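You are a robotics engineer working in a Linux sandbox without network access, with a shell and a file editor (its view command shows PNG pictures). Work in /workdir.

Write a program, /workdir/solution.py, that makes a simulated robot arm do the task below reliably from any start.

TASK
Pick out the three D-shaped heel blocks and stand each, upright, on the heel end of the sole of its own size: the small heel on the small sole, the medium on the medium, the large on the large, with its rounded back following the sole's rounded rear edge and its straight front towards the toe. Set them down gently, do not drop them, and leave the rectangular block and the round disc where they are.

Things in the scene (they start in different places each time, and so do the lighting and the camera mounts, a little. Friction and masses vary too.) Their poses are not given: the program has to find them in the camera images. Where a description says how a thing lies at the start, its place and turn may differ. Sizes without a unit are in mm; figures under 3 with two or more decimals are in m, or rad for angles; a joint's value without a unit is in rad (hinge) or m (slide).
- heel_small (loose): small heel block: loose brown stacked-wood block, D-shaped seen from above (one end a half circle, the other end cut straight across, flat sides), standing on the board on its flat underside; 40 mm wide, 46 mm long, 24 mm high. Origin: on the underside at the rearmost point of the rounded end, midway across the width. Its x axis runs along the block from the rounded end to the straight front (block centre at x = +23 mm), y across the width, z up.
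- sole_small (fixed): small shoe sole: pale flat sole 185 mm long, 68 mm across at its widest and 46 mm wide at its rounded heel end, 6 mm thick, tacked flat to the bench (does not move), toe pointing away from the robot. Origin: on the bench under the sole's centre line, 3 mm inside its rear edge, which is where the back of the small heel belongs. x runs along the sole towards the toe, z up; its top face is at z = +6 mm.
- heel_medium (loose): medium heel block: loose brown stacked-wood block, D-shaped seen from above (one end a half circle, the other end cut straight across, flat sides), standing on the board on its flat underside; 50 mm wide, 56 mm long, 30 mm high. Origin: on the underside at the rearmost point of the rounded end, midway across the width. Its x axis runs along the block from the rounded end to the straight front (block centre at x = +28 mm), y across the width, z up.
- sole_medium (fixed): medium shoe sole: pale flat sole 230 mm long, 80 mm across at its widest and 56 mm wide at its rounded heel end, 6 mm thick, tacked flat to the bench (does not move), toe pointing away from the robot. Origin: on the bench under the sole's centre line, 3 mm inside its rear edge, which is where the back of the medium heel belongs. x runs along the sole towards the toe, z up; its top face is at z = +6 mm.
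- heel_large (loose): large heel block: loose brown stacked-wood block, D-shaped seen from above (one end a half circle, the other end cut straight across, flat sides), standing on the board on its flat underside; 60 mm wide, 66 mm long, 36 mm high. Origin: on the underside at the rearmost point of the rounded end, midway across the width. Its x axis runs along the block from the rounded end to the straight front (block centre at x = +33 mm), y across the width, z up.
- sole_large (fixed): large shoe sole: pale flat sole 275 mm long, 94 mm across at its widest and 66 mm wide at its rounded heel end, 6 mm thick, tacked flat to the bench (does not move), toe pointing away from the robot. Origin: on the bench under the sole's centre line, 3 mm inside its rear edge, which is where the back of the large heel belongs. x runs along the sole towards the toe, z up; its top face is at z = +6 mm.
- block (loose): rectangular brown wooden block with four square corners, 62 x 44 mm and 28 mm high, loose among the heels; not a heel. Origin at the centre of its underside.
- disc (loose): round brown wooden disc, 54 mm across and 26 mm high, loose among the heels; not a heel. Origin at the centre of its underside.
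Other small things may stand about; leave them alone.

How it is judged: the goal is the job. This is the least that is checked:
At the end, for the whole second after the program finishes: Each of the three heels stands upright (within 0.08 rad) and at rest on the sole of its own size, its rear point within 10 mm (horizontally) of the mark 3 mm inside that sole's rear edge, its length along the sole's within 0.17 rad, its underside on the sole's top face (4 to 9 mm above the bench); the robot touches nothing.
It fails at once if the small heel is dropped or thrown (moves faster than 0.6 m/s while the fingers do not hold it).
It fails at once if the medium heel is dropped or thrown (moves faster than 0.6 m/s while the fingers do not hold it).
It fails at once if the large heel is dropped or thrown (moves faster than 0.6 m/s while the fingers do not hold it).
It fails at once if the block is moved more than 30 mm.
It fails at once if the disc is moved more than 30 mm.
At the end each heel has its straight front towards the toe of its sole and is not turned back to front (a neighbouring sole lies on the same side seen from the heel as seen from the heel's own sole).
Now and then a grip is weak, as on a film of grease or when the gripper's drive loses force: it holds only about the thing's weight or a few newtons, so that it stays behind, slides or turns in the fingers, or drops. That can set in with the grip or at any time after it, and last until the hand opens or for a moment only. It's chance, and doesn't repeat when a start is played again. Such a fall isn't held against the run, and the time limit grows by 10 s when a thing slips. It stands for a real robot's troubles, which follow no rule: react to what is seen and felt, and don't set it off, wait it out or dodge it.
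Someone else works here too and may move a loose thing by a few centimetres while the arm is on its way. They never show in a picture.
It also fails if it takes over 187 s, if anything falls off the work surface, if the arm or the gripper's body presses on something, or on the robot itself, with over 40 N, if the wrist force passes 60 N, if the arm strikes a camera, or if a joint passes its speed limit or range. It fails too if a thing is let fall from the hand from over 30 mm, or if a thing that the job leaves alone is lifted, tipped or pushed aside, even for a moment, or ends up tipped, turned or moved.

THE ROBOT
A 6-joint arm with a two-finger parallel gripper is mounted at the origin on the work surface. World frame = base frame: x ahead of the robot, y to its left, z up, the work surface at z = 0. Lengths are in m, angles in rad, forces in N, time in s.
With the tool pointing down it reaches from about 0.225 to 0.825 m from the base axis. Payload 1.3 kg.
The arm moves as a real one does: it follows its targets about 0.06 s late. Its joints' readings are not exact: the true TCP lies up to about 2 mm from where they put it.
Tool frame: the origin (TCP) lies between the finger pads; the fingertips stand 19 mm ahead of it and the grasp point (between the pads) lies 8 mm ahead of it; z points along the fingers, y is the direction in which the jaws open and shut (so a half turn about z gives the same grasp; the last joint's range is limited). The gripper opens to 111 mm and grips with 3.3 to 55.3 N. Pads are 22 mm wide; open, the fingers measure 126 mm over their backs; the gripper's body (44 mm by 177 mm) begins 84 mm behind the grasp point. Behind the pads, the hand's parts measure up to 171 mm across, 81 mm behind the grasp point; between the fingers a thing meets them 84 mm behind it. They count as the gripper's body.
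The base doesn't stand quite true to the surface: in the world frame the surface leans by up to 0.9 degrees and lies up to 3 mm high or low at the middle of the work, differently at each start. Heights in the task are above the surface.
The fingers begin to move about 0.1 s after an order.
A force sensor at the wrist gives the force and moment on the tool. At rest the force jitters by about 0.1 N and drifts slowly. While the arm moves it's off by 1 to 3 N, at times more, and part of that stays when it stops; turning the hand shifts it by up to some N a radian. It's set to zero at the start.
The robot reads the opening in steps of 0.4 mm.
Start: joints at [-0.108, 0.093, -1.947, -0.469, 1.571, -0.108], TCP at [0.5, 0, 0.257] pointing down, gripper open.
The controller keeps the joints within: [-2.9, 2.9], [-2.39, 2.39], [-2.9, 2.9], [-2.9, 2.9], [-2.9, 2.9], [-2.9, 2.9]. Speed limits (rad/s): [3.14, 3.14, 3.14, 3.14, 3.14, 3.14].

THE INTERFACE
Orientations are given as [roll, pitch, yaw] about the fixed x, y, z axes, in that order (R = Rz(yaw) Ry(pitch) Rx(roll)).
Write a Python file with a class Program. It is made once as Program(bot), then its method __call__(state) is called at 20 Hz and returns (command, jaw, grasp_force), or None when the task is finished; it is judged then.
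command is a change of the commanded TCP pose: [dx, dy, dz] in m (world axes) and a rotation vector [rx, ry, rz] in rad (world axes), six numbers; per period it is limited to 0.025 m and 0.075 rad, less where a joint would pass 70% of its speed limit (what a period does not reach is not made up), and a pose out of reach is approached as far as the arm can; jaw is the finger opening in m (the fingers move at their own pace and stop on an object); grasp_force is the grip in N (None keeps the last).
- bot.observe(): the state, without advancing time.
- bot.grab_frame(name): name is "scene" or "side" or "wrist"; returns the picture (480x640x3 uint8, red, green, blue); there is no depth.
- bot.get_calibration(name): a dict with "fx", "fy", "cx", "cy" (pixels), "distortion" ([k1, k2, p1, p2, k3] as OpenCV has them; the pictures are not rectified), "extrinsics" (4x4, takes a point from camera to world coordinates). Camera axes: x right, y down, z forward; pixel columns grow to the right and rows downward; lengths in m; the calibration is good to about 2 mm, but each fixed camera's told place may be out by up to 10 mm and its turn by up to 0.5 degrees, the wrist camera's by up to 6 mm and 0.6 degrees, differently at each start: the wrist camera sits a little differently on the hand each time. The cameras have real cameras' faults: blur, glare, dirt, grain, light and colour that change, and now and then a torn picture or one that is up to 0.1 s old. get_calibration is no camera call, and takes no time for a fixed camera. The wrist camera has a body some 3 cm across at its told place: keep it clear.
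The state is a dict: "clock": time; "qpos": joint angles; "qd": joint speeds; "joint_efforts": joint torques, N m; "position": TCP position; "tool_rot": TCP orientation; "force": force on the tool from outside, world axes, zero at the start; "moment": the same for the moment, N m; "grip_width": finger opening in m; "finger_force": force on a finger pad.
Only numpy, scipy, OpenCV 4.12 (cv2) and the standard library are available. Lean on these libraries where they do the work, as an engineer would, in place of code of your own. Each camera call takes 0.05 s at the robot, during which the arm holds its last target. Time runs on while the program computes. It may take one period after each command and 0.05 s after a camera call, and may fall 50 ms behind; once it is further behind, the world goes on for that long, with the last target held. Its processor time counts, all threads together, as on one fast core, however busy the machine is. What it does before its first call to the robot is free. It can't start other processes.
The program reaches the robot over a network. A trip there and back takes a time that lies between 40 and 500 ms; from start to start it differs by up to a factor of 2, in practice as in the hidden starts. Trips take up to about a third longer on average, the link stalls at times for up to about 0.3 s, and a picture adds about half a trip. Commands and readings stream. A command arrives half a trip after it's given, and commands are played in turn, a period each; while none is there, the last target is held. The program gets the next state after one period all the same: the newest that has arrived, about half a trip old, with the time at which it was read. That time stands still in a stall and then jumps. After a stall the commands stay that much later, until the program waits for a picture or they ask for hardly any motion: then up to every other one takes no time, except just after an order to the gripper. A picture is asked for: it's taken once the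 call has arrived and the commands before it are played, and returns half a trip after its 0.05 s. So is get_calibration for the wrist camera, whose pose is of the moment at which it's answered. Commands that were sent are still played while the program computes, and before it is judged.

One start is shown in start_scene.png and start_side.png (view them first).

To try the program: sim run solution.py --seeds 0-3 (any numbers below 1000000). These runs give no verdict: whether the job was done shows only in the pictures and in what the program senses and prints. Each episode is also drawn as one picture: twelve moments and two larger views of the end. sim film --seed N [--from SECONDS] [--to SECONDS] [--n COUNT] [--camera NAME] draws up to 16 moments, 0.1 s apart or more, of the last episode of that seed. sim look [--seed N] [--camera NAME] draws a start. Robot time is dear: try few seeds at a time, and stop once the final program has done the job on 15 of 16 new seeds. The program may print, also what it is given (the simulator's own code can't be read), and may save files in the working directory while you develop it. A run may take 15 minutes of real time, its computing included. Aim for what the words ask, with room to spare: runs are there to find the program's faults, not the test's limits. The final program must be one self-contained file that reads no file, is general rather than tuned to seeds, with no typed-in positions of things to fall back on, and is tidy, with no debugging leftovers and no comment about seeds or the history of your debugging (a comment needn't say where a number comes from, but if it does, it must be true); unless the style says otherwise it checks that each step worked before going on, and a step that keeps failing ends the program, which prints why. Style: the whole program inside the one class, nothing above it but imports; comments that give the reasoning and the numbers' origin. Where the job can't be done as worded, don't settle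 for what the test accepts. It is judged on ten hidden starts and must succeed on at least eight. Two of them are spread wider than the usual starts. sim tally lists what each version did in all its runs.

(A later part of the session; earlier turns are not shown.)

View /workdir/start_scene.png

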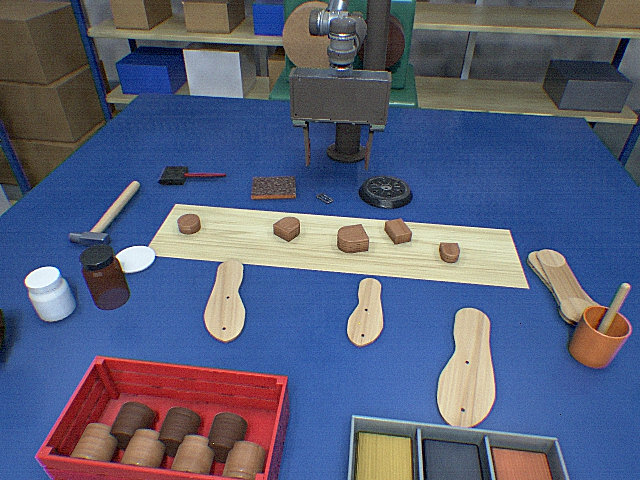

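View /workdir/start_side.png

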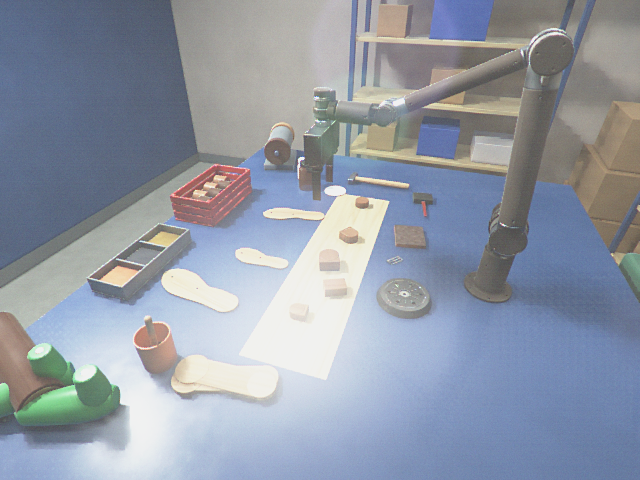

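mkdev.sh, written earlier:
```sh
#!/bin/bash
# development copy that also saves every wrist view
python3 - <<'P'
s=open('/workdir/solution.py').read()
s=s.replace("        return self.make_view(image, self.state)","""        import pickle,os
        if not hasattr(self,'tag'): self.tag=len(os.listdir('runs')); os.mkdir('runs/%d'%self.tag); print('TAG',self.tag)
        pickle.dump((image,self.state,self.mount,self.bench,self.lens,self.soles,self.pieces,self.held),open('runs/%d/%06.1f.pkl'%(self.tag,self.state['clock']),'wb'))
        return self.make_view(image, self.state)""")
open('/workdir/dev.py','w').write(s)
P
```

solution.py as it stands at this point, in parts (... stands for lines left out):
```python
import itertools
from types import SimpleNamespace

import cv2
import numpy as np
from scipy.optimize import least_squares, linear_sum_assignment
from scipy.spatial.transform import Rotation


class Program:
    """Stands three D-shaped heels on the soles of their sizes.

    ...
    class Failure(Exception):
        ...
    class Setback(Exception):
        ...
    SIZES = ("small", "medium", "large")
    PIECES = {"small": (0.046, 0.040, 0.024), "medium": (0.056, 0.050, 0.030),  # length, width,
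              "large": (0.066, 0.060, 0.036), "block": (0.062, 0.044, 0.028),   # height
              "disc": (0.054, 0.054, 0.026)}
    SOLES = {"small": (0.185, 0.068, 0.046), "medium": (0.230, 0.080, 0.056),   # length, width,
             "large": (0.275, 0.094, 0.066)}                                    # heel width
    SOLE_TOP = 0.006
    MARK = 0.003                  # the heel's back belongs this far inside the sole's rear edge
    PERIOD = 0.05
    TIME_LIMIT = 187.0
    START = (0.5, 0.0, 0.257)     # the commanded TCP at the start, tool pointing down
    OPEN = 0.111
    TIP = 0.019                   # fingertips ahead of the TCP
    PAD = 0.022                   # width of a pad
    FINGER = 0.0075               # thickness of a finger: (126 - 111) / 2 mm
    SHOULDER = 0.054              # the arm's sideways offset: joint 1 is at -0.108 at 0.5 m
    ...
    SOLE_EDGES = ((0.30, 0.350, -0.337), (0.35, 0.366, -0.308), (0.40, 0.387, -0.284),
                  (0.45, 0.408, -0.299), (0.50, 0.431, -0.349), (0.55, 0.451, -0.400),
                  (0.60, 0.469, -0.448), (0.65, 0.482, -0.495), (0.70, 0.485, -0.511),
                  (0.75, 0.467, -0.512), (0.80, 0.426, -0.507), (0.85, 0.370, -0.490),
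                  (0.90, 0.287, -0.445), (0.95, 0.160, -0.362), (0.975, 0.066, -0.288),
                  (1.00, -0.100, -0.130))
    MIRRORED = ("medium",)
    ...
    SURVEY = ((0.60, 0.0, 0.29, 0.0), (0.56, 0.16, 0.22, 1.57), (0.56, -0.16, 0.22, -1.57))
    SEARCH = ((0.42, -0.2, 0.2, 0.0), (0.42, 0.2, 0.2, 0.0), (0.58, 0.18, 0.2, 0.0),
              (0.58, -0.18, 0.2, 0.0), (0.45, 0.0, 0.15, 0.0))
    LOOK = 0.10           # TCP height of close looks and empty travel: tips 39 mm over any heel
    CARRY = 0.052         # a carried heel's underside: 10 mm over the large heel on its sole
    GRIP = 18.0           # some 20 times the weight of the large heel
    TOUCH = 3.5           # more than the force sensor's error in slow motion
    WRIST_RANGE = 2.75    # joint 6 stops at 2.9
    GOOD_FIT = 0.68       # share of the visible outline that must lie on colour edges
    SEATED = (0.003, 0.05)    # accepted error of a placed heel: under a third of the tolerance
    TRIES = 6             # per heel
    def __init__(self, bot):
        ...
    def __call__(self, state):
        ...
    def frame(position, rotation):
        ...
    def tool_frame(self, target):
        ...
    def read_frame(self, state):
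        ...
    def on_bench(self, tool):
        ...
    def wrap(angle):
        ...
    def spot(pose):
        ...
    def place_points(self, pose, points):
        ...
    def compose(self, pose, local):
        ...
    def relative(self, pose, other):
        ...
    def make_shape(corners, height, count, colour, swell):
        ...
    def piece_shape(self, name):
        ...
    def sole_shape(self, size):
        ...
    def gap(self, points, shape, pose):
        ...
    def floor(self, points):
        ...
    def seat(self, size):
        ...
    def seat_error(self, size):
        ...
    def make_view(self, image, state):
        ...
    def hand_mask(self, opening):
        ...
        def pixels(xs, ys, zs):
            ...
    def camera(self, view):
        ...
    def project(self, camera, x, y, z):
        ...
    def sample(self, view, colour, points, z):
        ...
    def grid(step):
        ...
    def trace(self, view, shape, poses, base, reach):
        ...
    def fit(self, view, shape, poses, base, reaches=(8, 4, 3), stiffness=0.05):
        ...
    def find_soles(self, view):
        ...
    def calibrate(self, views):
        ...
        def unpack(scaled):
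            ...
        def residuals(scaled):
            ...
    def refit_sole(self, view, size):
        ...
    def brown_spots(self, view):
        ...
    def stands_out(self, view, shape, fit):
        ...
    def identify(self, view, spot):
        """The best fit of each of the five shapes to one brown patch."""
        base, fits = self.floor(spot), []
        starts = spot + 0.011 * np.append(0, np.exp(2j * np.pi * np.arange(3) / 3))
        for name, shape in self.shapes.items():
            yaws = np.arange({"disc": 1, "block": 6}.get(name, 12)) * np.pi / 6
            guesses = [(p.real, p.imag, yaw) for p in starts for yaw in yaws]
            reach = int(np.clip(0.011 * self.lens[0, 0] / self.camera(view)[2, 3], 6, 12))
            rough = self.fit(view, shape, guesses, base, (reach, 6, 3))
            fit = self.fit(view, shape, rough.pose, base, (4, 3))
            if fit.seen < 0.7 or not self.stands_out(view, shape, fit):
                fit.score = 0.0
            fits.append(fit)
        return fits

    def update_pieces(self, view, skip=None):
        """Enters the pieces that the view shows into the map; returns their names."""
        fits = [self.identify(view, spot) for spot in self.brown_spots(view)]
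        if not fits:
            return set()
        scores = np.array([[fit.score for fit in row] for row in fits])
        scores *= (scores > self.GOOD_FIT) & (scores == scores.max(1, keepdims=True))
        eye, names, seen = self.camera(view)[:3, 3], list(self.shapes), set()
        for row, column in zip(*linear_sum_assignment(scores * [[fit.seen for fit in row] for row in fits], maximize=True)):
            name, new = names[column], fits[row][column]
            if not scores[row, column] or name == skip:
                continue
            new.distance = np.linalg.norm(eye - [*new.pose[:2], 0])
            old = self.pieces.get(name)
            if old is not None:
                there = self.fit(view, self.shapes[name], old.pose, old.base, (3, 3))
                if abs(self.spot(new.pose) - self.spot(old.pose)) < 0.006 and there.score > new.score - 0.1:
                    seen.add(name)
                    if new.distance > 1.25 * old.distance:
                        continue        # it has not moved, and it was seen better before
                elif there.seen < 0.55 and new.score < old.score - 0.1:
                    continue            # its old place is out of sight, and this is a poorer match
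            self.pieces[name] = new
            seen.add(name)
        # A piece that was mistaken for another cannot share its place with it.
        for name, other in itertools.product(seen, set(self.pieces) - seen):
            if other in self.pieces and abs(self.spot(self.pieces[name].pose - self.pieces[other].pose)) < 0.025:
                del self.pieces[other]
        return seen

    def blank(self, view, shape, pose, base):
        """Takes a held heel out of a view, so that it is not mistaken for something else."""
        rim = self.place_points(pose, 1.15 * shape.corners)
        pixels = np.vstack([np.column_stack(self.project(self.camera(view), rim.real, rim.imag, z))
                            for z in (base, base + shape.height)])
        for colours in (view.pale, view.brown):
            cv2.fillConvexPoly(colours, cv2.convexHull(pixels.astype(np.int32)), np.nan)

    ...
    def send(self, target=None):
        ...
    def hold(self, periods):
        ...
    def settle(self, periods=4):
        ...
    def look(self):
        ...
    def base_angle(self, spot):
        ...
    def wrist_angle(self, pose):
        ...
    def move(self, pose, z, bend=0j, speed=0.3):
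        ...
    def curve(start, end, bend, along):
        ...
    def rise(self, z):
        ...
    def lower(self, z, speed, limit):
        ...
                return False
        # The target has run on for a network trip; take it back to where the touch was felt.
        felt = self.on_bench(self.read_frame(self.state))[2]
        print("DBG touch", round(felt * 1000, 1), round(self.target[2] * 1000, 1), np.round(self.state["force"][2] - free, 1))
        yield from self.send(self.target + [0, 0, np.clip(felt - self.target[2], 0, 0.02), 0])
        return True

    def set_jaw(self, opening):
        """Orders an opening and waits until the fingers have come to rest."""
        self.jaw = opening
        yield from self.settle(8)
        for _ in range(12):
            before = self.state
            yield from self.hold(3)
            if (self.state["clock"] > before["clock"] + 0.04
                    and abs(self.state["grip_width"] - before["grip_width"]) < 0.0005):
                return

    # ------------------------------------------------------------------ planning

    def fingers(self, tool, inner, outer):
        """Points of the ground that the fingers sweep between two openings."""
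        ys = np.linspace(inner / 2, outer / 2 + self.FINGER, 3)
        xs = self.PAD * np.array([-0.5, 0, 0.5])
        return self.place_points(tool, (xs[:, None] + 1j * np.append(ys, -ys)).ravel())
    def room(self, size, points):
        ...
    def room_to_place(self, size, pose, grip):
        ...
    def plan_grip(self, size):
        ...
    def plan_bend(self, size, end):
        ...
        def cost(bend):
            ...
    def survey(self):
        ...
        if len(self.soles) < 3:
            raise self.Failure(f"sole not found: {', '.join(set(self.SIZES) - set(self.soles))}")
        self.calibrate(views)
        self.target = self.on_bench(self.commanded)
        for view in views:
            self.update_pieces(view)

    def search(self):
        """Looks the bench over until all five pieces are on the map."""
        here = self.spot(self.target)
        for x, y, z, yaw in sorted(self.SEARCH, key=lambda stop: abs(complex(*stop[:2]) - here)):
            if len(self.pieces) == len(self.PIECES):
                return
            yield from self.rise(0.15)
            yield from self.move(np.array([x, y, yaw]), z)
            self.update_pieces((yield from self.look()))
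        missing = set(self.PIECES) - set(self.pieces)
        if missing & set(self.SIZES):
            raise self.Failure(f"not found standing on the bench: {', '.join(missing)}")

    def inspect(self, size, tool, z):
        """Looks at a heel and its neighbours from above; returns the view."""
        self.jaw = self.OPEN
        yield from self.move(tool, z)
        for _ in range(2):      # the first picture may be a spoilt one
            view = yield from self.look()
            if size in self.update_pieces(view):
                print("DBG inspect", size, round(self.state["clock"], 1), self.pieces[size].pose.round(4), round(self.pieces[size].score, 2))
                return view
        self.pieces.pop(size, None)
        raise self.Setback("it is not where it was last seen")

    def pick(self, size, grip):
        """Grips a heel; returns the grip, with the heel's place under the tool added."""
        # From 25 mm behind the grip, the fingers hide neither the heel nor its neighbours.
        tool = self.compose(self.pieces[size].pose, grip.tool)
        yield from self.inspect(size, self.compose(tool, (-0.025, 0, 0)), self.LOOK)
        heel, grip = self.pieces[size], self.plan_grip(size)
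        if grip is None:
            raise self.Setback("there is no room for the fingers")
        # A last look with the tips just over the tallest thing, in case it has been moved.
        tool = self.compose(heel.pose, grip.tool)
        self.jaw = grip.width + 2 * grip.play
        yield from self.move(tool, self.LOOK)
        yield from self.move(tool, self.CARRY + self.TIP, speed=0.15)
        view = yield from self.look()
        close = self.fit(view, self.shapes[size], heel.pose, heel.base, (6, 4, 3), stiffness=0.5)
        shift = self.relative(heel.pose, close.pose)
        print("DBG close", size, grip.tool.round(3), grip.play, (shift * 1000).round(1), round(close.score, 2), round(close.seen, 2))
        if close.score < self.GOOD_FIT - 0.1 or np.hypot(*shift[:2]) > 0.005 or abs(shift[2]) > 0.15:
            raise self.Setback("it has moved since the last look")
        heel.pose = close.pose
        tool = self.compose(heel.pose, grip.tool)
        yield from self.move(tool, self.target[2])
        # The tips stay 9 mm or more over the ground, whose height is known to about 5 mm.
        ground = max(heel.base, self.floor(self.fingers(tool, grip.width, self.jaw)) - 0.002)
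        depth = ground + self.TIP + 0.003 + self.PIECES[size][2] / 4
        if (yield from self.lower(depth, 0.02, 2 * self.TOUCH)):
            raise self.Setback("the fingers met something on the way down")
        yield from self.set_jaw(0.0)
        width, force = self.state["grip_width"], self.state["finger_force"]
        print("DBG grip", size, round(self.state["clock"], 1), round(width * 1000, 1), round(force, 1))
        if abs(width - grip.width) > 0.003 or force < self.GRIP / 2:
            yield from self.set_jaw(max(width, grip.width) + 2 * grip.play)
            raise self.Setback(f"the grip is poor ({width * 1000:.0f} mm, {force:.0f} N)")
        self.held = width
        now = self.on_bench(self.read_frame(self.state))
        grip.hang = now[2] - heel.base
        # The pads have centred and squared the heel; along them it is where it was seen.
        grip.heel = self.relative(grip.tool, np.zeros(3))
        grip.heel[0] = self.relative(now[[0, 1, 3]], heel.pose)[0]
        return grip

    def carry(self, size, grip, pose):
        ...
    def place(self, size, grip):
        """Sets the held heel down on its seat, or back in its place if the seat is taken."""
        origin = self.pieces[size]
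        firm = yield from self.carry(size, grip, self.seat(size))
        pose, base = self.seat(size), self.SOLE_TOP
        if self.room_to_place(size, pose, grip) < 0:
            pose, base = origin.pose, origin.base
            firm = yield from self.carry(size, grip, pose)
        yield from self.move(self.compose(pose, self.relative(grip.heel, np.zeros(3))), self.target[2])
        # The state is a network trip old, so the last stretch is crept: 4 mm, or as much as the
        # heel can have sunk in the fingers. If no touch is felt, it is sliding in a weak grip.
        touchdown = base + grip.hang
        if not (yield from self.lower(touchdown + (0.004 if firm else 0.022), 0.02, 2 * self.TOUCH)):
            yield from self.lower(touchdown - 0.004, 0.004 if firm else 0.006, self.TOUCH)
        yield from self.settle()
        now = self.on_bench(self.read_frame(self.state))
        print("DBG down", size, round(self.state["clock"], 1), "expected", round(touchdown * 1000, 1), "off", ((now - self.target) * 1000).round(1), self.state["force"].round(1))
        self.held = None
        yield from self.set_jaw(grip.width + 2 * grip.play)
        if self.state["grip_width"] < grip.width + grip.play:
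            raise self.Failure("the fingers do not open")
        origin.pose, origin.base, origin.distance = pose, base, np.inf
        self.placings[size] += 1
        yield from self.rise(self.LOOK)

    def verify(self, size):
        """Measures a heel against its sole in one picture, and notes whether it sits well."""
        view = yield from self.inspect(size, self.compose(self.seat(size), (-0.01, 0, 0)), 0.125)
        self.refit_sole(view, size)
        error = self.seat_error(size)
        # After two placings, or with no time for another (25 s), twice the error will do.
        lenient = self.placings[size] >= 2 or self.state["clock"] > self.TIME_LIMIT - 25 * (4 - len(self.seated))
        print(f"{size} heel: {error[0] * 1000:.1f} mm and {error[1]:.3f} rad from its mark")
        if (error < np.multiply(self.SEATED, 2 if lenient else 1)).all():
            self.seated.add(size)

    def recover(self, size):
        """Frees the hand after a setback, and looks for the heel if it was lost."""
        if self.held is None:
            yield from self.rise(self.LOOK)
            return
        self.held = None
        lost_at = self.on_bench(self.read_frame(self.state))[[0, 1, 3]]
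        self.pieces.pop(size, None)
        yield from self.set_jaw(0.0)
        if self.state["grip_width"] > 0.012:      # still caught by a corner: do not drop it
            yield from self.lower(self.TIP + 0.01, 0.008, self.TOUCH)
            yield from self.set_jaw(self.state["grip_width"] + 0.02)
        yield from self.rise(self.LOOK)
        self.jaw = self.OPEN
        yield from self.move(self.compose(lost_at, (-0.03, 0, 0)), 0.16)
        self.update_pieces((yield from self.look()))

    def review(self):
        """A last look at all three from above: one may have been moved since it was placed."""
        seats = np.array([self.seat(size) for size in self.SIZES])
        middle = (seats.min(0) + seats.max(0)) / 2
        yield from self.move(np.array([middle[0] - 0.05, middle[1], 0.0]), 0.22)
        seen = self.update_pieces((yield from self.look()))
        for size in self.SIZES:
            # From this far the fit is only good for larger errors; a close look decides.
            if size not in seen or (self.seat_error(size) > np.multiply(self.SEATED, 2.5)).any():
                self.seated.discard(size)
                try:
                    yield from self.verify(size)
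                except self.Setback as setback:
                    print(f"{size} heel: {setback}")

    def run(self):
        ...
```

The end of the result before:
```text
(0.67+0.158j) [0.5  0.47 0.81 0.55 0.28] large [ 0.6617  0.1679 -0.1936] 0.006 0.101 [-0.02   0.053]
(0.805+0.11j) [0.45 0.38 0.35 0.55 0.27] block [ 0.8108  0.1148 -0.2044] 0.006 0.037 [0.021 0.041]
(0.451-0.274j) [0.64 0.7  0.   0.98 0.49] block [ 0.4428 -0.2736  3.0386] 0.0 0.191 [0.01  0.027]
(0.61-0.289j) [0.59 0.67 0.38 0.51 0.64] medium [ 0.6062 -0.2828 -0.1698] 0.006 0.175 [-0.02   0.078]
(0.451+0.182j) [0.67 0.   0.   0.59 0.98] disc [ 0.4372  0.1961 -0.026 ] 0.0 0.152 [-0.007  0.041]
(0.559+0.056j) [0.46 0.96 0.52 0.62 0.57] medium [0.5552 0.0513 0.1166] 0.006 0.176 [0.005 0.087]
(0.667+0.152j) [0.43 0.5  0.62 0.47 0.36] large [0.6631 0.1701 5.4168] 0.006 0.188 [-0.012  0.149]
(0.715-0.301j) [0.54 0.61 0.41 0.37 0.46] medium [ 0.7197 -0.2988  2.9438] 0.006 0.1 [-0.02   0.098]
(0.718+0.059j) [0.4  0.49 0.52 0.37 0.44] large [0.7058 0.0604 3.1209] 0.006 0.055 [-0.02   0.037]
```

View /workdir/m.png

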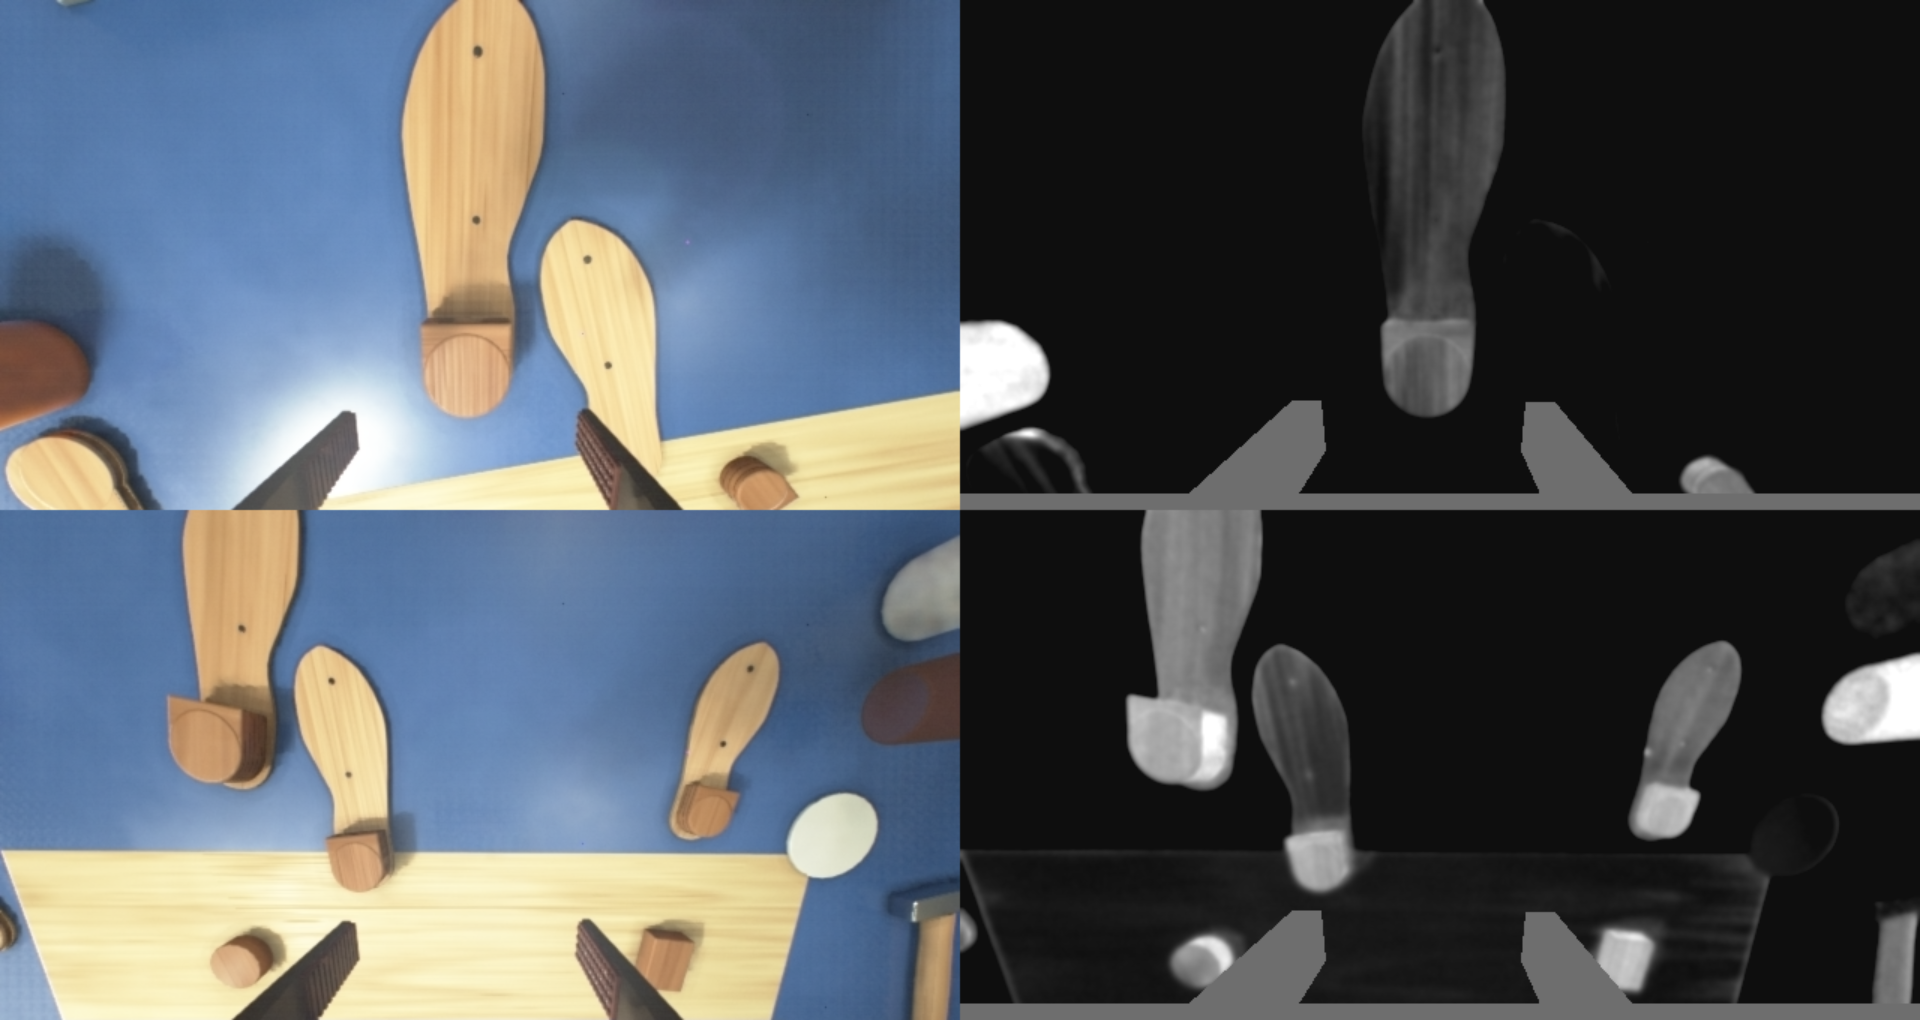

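```bash
cd /workdir; python3 - <<'E'
s=open('solution.py').read()
a=s.index("    def update_pieces"); b=s.index("    def blank(")
s=s[:a]+'''    def detect(self, view):
        """The pieces that a view shows, by name: the best matches, one to a place."""
        known = np.array([self.spot(piece.pose) for piece in self.pieces.values()], complex)
        matches = [max(self.identify(view, spot).items(), key=lambda item: item[1].score)
                   for spot in np.append(self.brown_spots(view), known)]
        found = {}
        for name, fit in sorted(matches, key=lambda item: -item[1].score * item[1].seen ** 0.5):
            if fit.score > self.GOOD_FIT and name not in found and not self.names_at(found, fit):
                found[name] = fit
        return found

    def names_at(self, pieces, fit):
        """Those of the pieces that are too near to a fit to be different things."""
        return [name for name, piece in pieces.items() if abs(self.spot(piece.pose - fit.pose)) < 0.035]

    def update_pieces(self, view, skip=None):
        """Enters the pieces that the view shows into the map; returns their names."""
        eye, seen = self.camera(view)[:3, 3], set()
        for name, new in self.detect(view).items():
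            if name == skip:
                continue
            new.distance = np.linalg.norm(eye - [*new.pose[:2], 0])
            old = self.pieces.get(name)
            if old is not None:
                there = self.fit(view, self.shapes[name], old.pose, old.base, (3, 3))
                if abs(self.spot(new.pose - old.pose)) < 0.008:
                    if new.distance > 1.25 * old.distance and there.score > new.score - 0.1:
                        new = old       # it has not moved, and it was seen better before
                elif new.score < (there.score + 0.05 if there.seen > 0.55 else old.score - 0.1):
                    continue            # the case for its old place is the better one
            # Whatever else was thought to stand here has been moved or was mistaken.
            for other in self.names_at(self.pieces, new):
                del self.pieces[other]
            self.pieces[name] = new
            seen.add(name)
        return seen

'''+s[b:]
s=s.replace("base, fits = self.floor(spot), []","base, fits = self.floor(spot), {}").replace("            fits.append(fit)\n","            fits[name] = fit\n")
s=s.replace("import least_squares, linear_sum_assignment","import least_squares")
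a=s.index("    def set_jaw"); b=s.index("    # ------------------------------------------------------------------ planning")
s=s[:a]+'''    def set_jaw(self, opening):
        """Orders an opening and waits until the fingers and their force have come to rest."""
        self.jaw = opening
        yield from self.settle(6)
        for _ in range(15):
            before = self.state
            yield from self.hold(4)
            passed, moved, pressed = (abs(self.state[key] - before[key])
                                      for key in ("clock", "grip_width", "finger_force"))
            if passed > 0.14 and moved < 0.0005 and pressed < 0.3:
                return

'''+s[b:]
s=s.replace("""        if not (yield from self.lower(touchdown + (0.004 if firm else 0.022), 0.02, 2 * self.TOUCH)):
            yield from self.lower(touchdown - 0.004, 0.004 if firm else 0.006, self.TOUCH)
""","""        if not (yield from self.lower(touchdown + (0.004 if firm else 0.022), 0.025, 2 * self.TOUCH)):
            # Friction in the joints lets the hand stray a millimetre or two on its way down.
            stray = self.spot(self.on_bench(self.read_frame(self.state)) - self.target)
            print("DBG stray", np.round(stray * 1000, 1))
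            yield from self.send(self.target - np.clip([stray.real, stray.imag, 0, 0], -0.003, 0.003))
            yield from self.lower(touchdown - 0.005, 0.006, self.TOUCH)
""")
s=s.replace("self.lower(depth, 0.02,","self.lower(depth, 0.025,")
a=s.index("    def review(self)")
s=s[:a]+'''    def choose(self, tries):
        """The next heel and its grip, the easiest first: that may make room round the others."""
        grips = {size: self.plan_grip(size) for size in self.SIZES
                 if size in self.pieces and size not in self.seated and tries[size] < self.TRIES}
        costs = {size: grip.cost + tries[size] + 2 * abs(self.spot(self.pieces[size].pose) - self.spot(self.target))
                 for size, grip in grips.items() if grip is not None}
        size = min(costs, key=costs.get, default=None)
        return size, grips.get(size)

    def attempt(self, size, steps):
        try:
            yield from steps
        except self.Setback as setback:
            print(f"{size} heel at {self.state['clock']:.0f} s: {setback}")
            yield from self.recover(size)

    def transfer(self, size, grip):
        grip = yield from self.pick(size, grip)
        yield from self.place(size, grip)
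        yield from self.verify(size)

    def run(self):
        yield from self.survey()
        yield from self.search(self.PIECES)
        tries, reviewed = dict.fromkeys(self.SIZES, 0), False
        while len(self.seated) < 3:
            size, grip = self.choose(tries)
            if size is None:
                yield from self.search(set(self.SIZES) - self.seated)
                size, grip = self.choose(tries)
            if size is None:
                raise self.Failure("; ".join(
                    f"the {size} heel " + ("is not to be found standing upright" if size not in self.pieces else
                                           f"is not seated after {self.TRIES} tries" if tries[size] >= self.TRIES else
                                           "or its seat is hemmed in")
                    for size in self.SIZES if size not in self.seated))
            if self.state["clock"] > self.TIME_LIMIT - 20:
                raise self.Failure("no time is left for another try")
            tries[size] += 1
            yield from self.attempt(size, self.transfer(size, grip))
            if len(self.seated) == 3 and not reviewed and self.state["clock"] < self.TIME_LIMIT - 35:
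                # Someone may have moved one of the two earlier heels in the meantime.
                reviewed = True
                for other in sorted(self.seated - {size}, key=lambda other: abs(self.soles[other][1] - self.target[1])):
                    yield from self.attempt(other, self.verify(other))
        print(f"All three heels are seated after {self.state['clock']:.0f} s.")
'''
a=s.index("    def search(self)"); b=s.index("    def inspect")
s=s[:a]+'''    def search(self, names):
        """Looks the bench over, nearest part first, until the named pieces are on the map."""
        here = self.spot(self.target)
        for x, y, z, yaw in sorted(self.SEARCH, key=lambda stop: abs(complex(*stop[:2]) - here)):
            if all(name in self.pieces for name in names):
                return
            yield from self.rise(0.15)
            yield from self.move(np.array([x, y, yaw]), z)
            self.update_pieces((yield from self.look()))

'''+s[b:]
s=s.replace('''        view = yield from self.inspect(size, self.compose(self.seat(size)''','''        self.seated.discard(size)
        view = yield from self.inspect(size, self.compose(self.seat(size)''')
s=s.replace("""        origin.pose, origin.base, origin.distance = pose, base, np.inf
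""","""        self.pieces[size] = SimpleNamespace(pose=pose, base=base, score=0.0, distance=np.inf)
""").replace("origin = self.pieces[size]\n","origin = self.pieces.pop(size)\n")
s=s.replace("        self.pieces.pop(size, None)\n        yield from self.set_jaw(0.0)","        yield from self.set_jaw(0.0)")
s=s.replace("""round(error[0] * 1000""","XX")
s=s.replace('''        print(f"{size} heel: {error''','''        print("DBG err", (self.relative(self.seat(size), self.pieces[size].pose) * 1000).round(1))
        print(f"{size} heel: {error''')
open('solution.py','w').write(s)
E
./mkdev.sh; sim run dev.py --seeds 18; sim run dev.py --seeds 24;  sim run dev.py --seeds 29
```

```text
seed 18: ran (102.22 s, 3.71 s of it while the program computed)
  peaks (forces smoothed over 0.04 s; joint_speed as a share of its limit): {'wrist_N': 9.07, 'joint_speed': 0.42}; upsets: ['heel_small was moved 35 mm at 5.6 s']
  printed:
    TAG 1
    DBG found small 0.95 1.0
    DBG found large 0.92 1.0
    DBG found medium 0.91 1.0
    DBG calib [-1.7 -3.7  2.8  0.8  1.5 -2.1  1.2 -3.7 -9.4  0.5] 1.0151 0.57 801
    DBG inspect large 15.2 [ 0.5248 -0.1409  5.6556] 0.9
    DBG close large [0.005 0.    0.   ] 0.01 [ 1.9  0.6 -7.1] 0.87 1.0
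    DBG grip large 20.3 59.8 18.0
    DBG inhand large [-0.6  0.  -4. ] 0.76 0.27 18.0
    DBG sole large [ 2.1  0.5 -0.1] 0.98 0.78
    DBG stray (-0.3+0.1j)
    DBG touch 38.0 33.2 4.2
    DBG down large 27.7 expected 37.3 off [ 2.3  0.1 -0.  -1.4] [ 0.9 -0.3  7.4]
    DBG inspect large 30.9 [ 0.6251 -0.0567  6.363 ] 0.84
    DBG sole large [-1.2  0.6 -2.2] 0.99 0.86
    DBG err [ 2.8 -1.1 -6.3]
    large heel: 2.9 mm and 0.006 rad from its mark
    DBG inspect small 34.6 [0.5362 0.1123 4.6339] 0.82
    DBG close small [0.005 0.    0.   ] 0.01 [  0.3  -0.4 -12.1] 0.85 1.0
    DBG grip small 39.9 39.8 18.0
    DBG inhand small [ 1.1  0.1 -4.7] 0.99 0.52 18.0
    DBG sole small [-3.5  2.7 -0.7] 0.97 1.0
    DBG stray (-0.1-0j)
    DBG touch 35.6 30.6 3.7
    DBG down small 48.2 expected 34.4 off [ 2.3  0.7 -0.1  1.3] [1.1 0.3 7.1]
    DBG inspect small 52.2 [ 0.6726  0.264  -0.2463] 0.85
    DBG sole small [-0.4  0.4 -4.9] 0.99 1.0
    DBG err [  1.2  -0.1 -70.4]
    small heel: 2.0 mm and 0.070 rad from its mark
    DBG inspect medium 56.2 [0.5166 0.3362 1.943 ] 0.88
    DBG close medium [0.005 0.    0.   ] 0.01 [0.5 0.9 6.7] 0.93 1.0
    DBG grip medium 61.3 49.8 18.0
    DBG inhand medium [ 1.3 -0.7  2.7] 0.64 0.34 18.0
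    DBG sole medium [ 4.6 -1.4  4.3] 0.96 1.0
    DBG stray (-0.4-0.1j)
    DBG touch 35.6 31.1 3.9
    DBG down medium 72.0 expected 35.8 off [ 1.7 -0.5 -0.4  0.6] [ 0.2 -0.4  6. ]
    DBG inspect medium 75.2 [ 0.6859 -0.2819  6.2967] 0.89
    DBG sole medium [-0.1 -0.1  1.2] 0.99 1.0
    DBG err [0.5 0.2 3.4]
    medium heel: 0.5 mm and 0.003 rad from its mark
    DBG inspect small 79.4 [0.6728 0.2638 6.0526] 0.86
    DBG close small [0.005 0.    0.   ] 0.01 [-0.5  1.6 25.9] 0.86 1.0
    DBG grip small 84.4 40.1 17.9
    DBG inhand small [ 1.1 -0.1 29.3] 0.97 0.52 17.9
    DBG sole small [-0.2  0.  -0.1] 0.99 1.0
    DBG stray (-0.4+0.2j)
    DBG touch 34.3 29.9 3.6
    DBG down small 90.8 expected 34.3 off [ 1.6  0.8 -0.1  2.6] [-0.2 -0.   6.8]
    DBG inspect small 94.1 [ 0.6736  0.2603 -0.1744] 0.87
    DBG sole small [  1.9  -3.1 -11.3] 0.99 1.0
    DBG err [ 1.3 -0.2 12.9]
    small heel: 1.4 mm and 0.013 rad from its mark
    DBG inspect large 97.0 [ 0.6251 -0.0564  0.0779] 0.88
    DBG sole large [0.8 0.4 0.3] 0.99 0.84
    DBG err [ 2.1 -1.2 -8.5]
    large heel: 2.3 mm and 0.008 rad from its mark
    DBG inspect medium 100.6 [ 0.6862 -0.2821  0.0318] 0.9
    DBG sole medium [ 0.3 -0.3  0.9] 0.99 1.0
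    DBG err [ 0.5  0.2 20.8]
    medium heel: 0.7 mm and 0.021 rad from its mark
    All three heels are seated after 101 s.
seed 18 drawn, picture: /workdir/pics/film_8_18.png
1 run
seed 24: ran (90.27 s, 4.14 s of it while the program computed)
  peaks (forces smoothed over 0.04 s; joint_speed as a share of its limit): {'wrist_N': 8.36, 'joint_speed': 0.45}; upsets: ['heel_small was moved 35 mm at 2.3 s']
  printed:
    TAG 2
    DBG found large 0.88 1.0
    DBG found small 0.87 1.0
    DBG found medium 0.86 1.0
    DBG calib [ 2.   3.3 -3.4 -4.1  8.3 -1.6 -1.3  7.8  0.   1.2] 1.0136 0.71 877
    DBG inspect small 18.6 [ 0.4703 -0.0765  1.596 ] 0.98
    DBG close small [0.005 0.    0.   ] 0.01 [-0.3  0.3  5.7] 0.98 1.0
    DBG grip small 24.2 39.8 18.0
    DBG inhand small [ 1.4  0.4 16.7] 0.87 0.27 18.0
    DBG sole small [-0.3 -0.1 -9.6] 0.99 1.0
    DBG stray (0.5-0.2j)
    DBG touch 39.1 34.5 5.0
    DBG down small 33.0 expected 34.4 off [ 2.   0.2 -0.8  4. ] [0.6 0.4 6.5]
    DBG inspect small 36.2 [ 0.5617  0.2938 -0.0124] 0.71
    DBG sole small [-1.1  0.6 -1.7] 0.99 1.0
    DBG err [  0.6  -1.3 -17.1]
    small heel: 1.1 mm and 0.017 rad from its mark
    DBG inspect medium 40.8 [ 0.3677 -0.3244  4.0646] 0.87
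    DBG close medium [0.005 0.    0.   ] 0.01 [0.2 0.2 3.5] 0.85 1.0
    DBG grip medium 46.2 50.2 18.0
    DBG inhand medium [-0.5  0.  -4.4] 0.88 0.27 18.0
    DBG sole medium [ 0.8 -1.   7.5] 0.98 1.0
    DBG stray (-0.3-0.2j)
    DBG touch 39.6 35.7 3.9
    DBG down medium 55.1 expected 35.9 off [ 1.9 -0.3 -0.3 -0.9] [1.4 0.3 6.4]
    DBG inspect medium 58.4 [ 0.5742  0.0677 -0.1595] 0.73
    DBG sole medium [-0.8 -0.2  1.2] 0.99 1.0
    DBG err [2.2 0.6 9.7]
    medium heel: 2.2 mm and 0.010 rad from its mark
    DBG inspect large 62.1 [0.5463 0.1732 3.1663] 0.96
    DBG close large [ 0.     0.    -1.571] 0.01 [-0.   1.8 -9.4] 0.96 1.0
    DBG grip large 67.4 65.6 18.0
    DBG inhand large [ 0.5 -2.4 -1.6] 0.97 0.36 18.0
    DBG sole large [ 2.2 -0.4  0.5] 0.95 0.89
    DBG stray (-0.3+0.1j)
    DBG touch 39.4 35.1 3.8
    DBG down large 77.7 expected 37.4 off [ 1.7 -0.7 -0.6  2.1] [ 1.2 -0.1  6.2]
    DBG inspect large 82.8 [ 0.5855 -0.3148 -0.0232] 0.72
    DBG sole large [0.2 0.2 1.3] 0.99 0.82
    DBG err [ 1.2  0.7 13.8]
    large heel: 1.2 mm and 0.014 rad from its mark
    DBG inspect medium 86.1 [ 0.5745  0.0676 -0.1626] 0.71
    DBG sole medium [-0.3 -0.1 -0.4] 0.99 1.0
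    DBG err [2.7 0.6 7. ]
    medium heel: 2.8 mm and 0.007 rad from its mark
    DBG inspect small 88.6 [0.5621 0.2937 6.274 ] 0.72
    DBG sole small [ 0.5 -0.  -1.2] 1.0 1.0
    DBG err [  0.5  -1.3 -12.7]
    small heel: 1.2 mm and 0.013 rad from its mark
    All three heels are seated after 89 s.
seed 24 drawn, picture: /workdir/pics/film_9_24.png
1 run
seed 29: ran (141.57 s, 5.14 s of it while the program computed)
  peaks (forces smoothed over 0.04 s; joint_speed as a share of its limit): {'wrist_N': 11.98, 'joint_speed': 0.47}
  printed:
    TAG 3
    DBG found small 0.99 1.0
    DBG found large 0.96 1.0
    DBG found medium 0.82 1.0
    DBG calib [  1.2  -3.1  -1.1   1.    0.3 -11.1   0.1 -10.4   2.    1.1] 1.0103 0.71 864
    DBG inspect large 18.3 [ 0.4337 -0.4066  0.43  ] 0.9
    DBG close large [0.005 0.    0.   ] 0.01 [ 1.3 -0.1 17.4] 0.92 1.0
    DBG grip large 24.2 59.8 7.3
    large heel at 25 s: the grip is poor (60 mm, 7 N)
    DBG inspect small 31.6 [ 0.3924 -0.2392  3.5289] 0.89
    DBG close small [0.005 0.    0.   ] 0.01 [-0.2 -0.7 32. ] 0.91 1.0
    DBG grip small 37.5 39.8 18.0
    DBG inhand small [ 1.9 -2.6 39.9] 0.84 0.41 18.0
    DBG sole small [-1.4  0.4 -3.6] 0.99 1.0
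    DBG stray (-0.5+0.5j)
    DBG touch 32.4 29.4 6.2
    DBG down small 48.6 expected 34.4 off [ 1.8 -0.1  0.  -0.4] [0.  0.1 5.8]
    DBG inspect small 52.2 [ 0.5973  0.2207 -0.0901] 0.84
    DBG sole small [ 0.4 -2.7 -4.6] 0.99 1.0
    DBG err [ 0.8  2.5 -6.7]
    small heel: 2.8 mm and 0.007 rad from its mark
    DBG inspect large 57.1 [ 0.4355 -0.4094  0.4651] 0.88
    DBG close large [0.005 0.    0.   ] 0.01 [ 0.2 -0.2  5.2] 0.88 1.0
    DBG grip large 62.8 59.8 18.0
    DBG inhand large [ 0.8 -0.1 18.3] 0.85 0.29 18.0
    DBG sole large [-2.3 -3.2 -4.4] 0.98 0.81
    DBG stray (-0.4+0j)
    DBG touch 37.2 32.2 10.5
    DBG down large 71.8 expected 37.2 off [ 2.3 -0.9  0.   0.1] [ 1.5 -0.7  6.7]
    DBG inspect large 75.4 [ 0.6062 -0.3359  0.0635] 0.69
    DBG sole large [-0.7  1.3  3.4] 0.99 0.86
    DBG err [ 2.1 -4.3  6.6]
    large heel: 4.9 mm and 0.007 rad from its mark
    DBG inspect large 77.1 [ 0.6073 -0.3361  0.0465] 0.85
    DBG close large [0.005 0.    0.   ] 0.01 [ 0.5 -0.5 -5.6] 0.8 1.0
    DBG grip large 82.6 60.2 18.0
    DBG inhand large [-0.3  0.  -6. ] 0.85 0.27 18.0
    DBG sole large [ 0.6 -0.1  0.3] 0.99 0.8
    DBG stray (-0+0.6j)
    DBG touch 37.4 32.3 10.5
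    DBG down large 90.3 expected 37.3 off [ 2.1 -0.9 -0.  -3.4] [ 0.9 -0.5  7.8]
    DBG inspect large 93.9 [ 0.6061 -0.3353  0.0409] 0.76
    DBG sole large [-0.3  0.   0.2] 0.99 0.88
    DBG err [  1.8  -3.7 -16.4]
    large heel: 3.6 mm and 0.016 rad from its mark
    DBG inspect medium 99.3 [0.4951 0.2113 3.1439] 0.93
    DBG close medium [ 0.     0.    -1.571] 0.01 [ -0.1  -0.1 -16.9] 0.87 1.0
    DBG grip medium 105.5 56.0 1.1
    medium heel at 107 s: the grip is poor (56 mm, 1 N)
    DBG inspect medium 110.5 [0.4964 0.2111 3.1477] 0.93
    DBG close medium [ 0.     0.    -1.571] 0.01 [ -0.5   0.1 -10.7] 0.92 1.0
    DBG grip medium 116.3 55.6 18.0
    DBG inhand medium [-1.1 -0.7 47. ] 0.88 0.36 18.0
    DBG sole medium [-2.8  0.1  5.8] 0.96 0.9
    DBG stray (-0.3+0.3j)
    DBG touch 37.1 32.1 3.8
    DBG down medium 127.3 expected 35.9 off [ 2.  -0.2  0.   0.8] [ 0.1 -1.9  8.5]
    DBG inspect medium 132.6 [ 0.5619 -0.0188 -0.09  ] 0.81
    DBG sole medium [ 0.7 -2.5 -3.4] 0.99 1.0
    DBG err [  0.5  -0.8 -45.2]
    medium heel: 0.7 mm and 0.045 rad from its mark
    DBG inspect small 135.5 [0.5983 0.2189 6.1941] 0.87
    DBG sole small [ 1.6 -1.6 -0.8] 0.99 1.0
    DBG err [ 0.3  2.5 -4.8]
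    small heel: 2.6 mm and 0.005 rad from its mark
    DBG inspect large 139.8 [ 0.6066 -0.3352  6.3309] 0.79
    DBG sole large [ 0.6  0.1 -0.4] 0.99 0.86
    DBG err [ 1.6 -3.7 -9.3]
    large heel: 3.7 mm and 0.009 rad from its mark
    All three heels are seated after 140 s.
seed 29 drawn, picture: /workdir/pics/film_10_29.png
1 run
```

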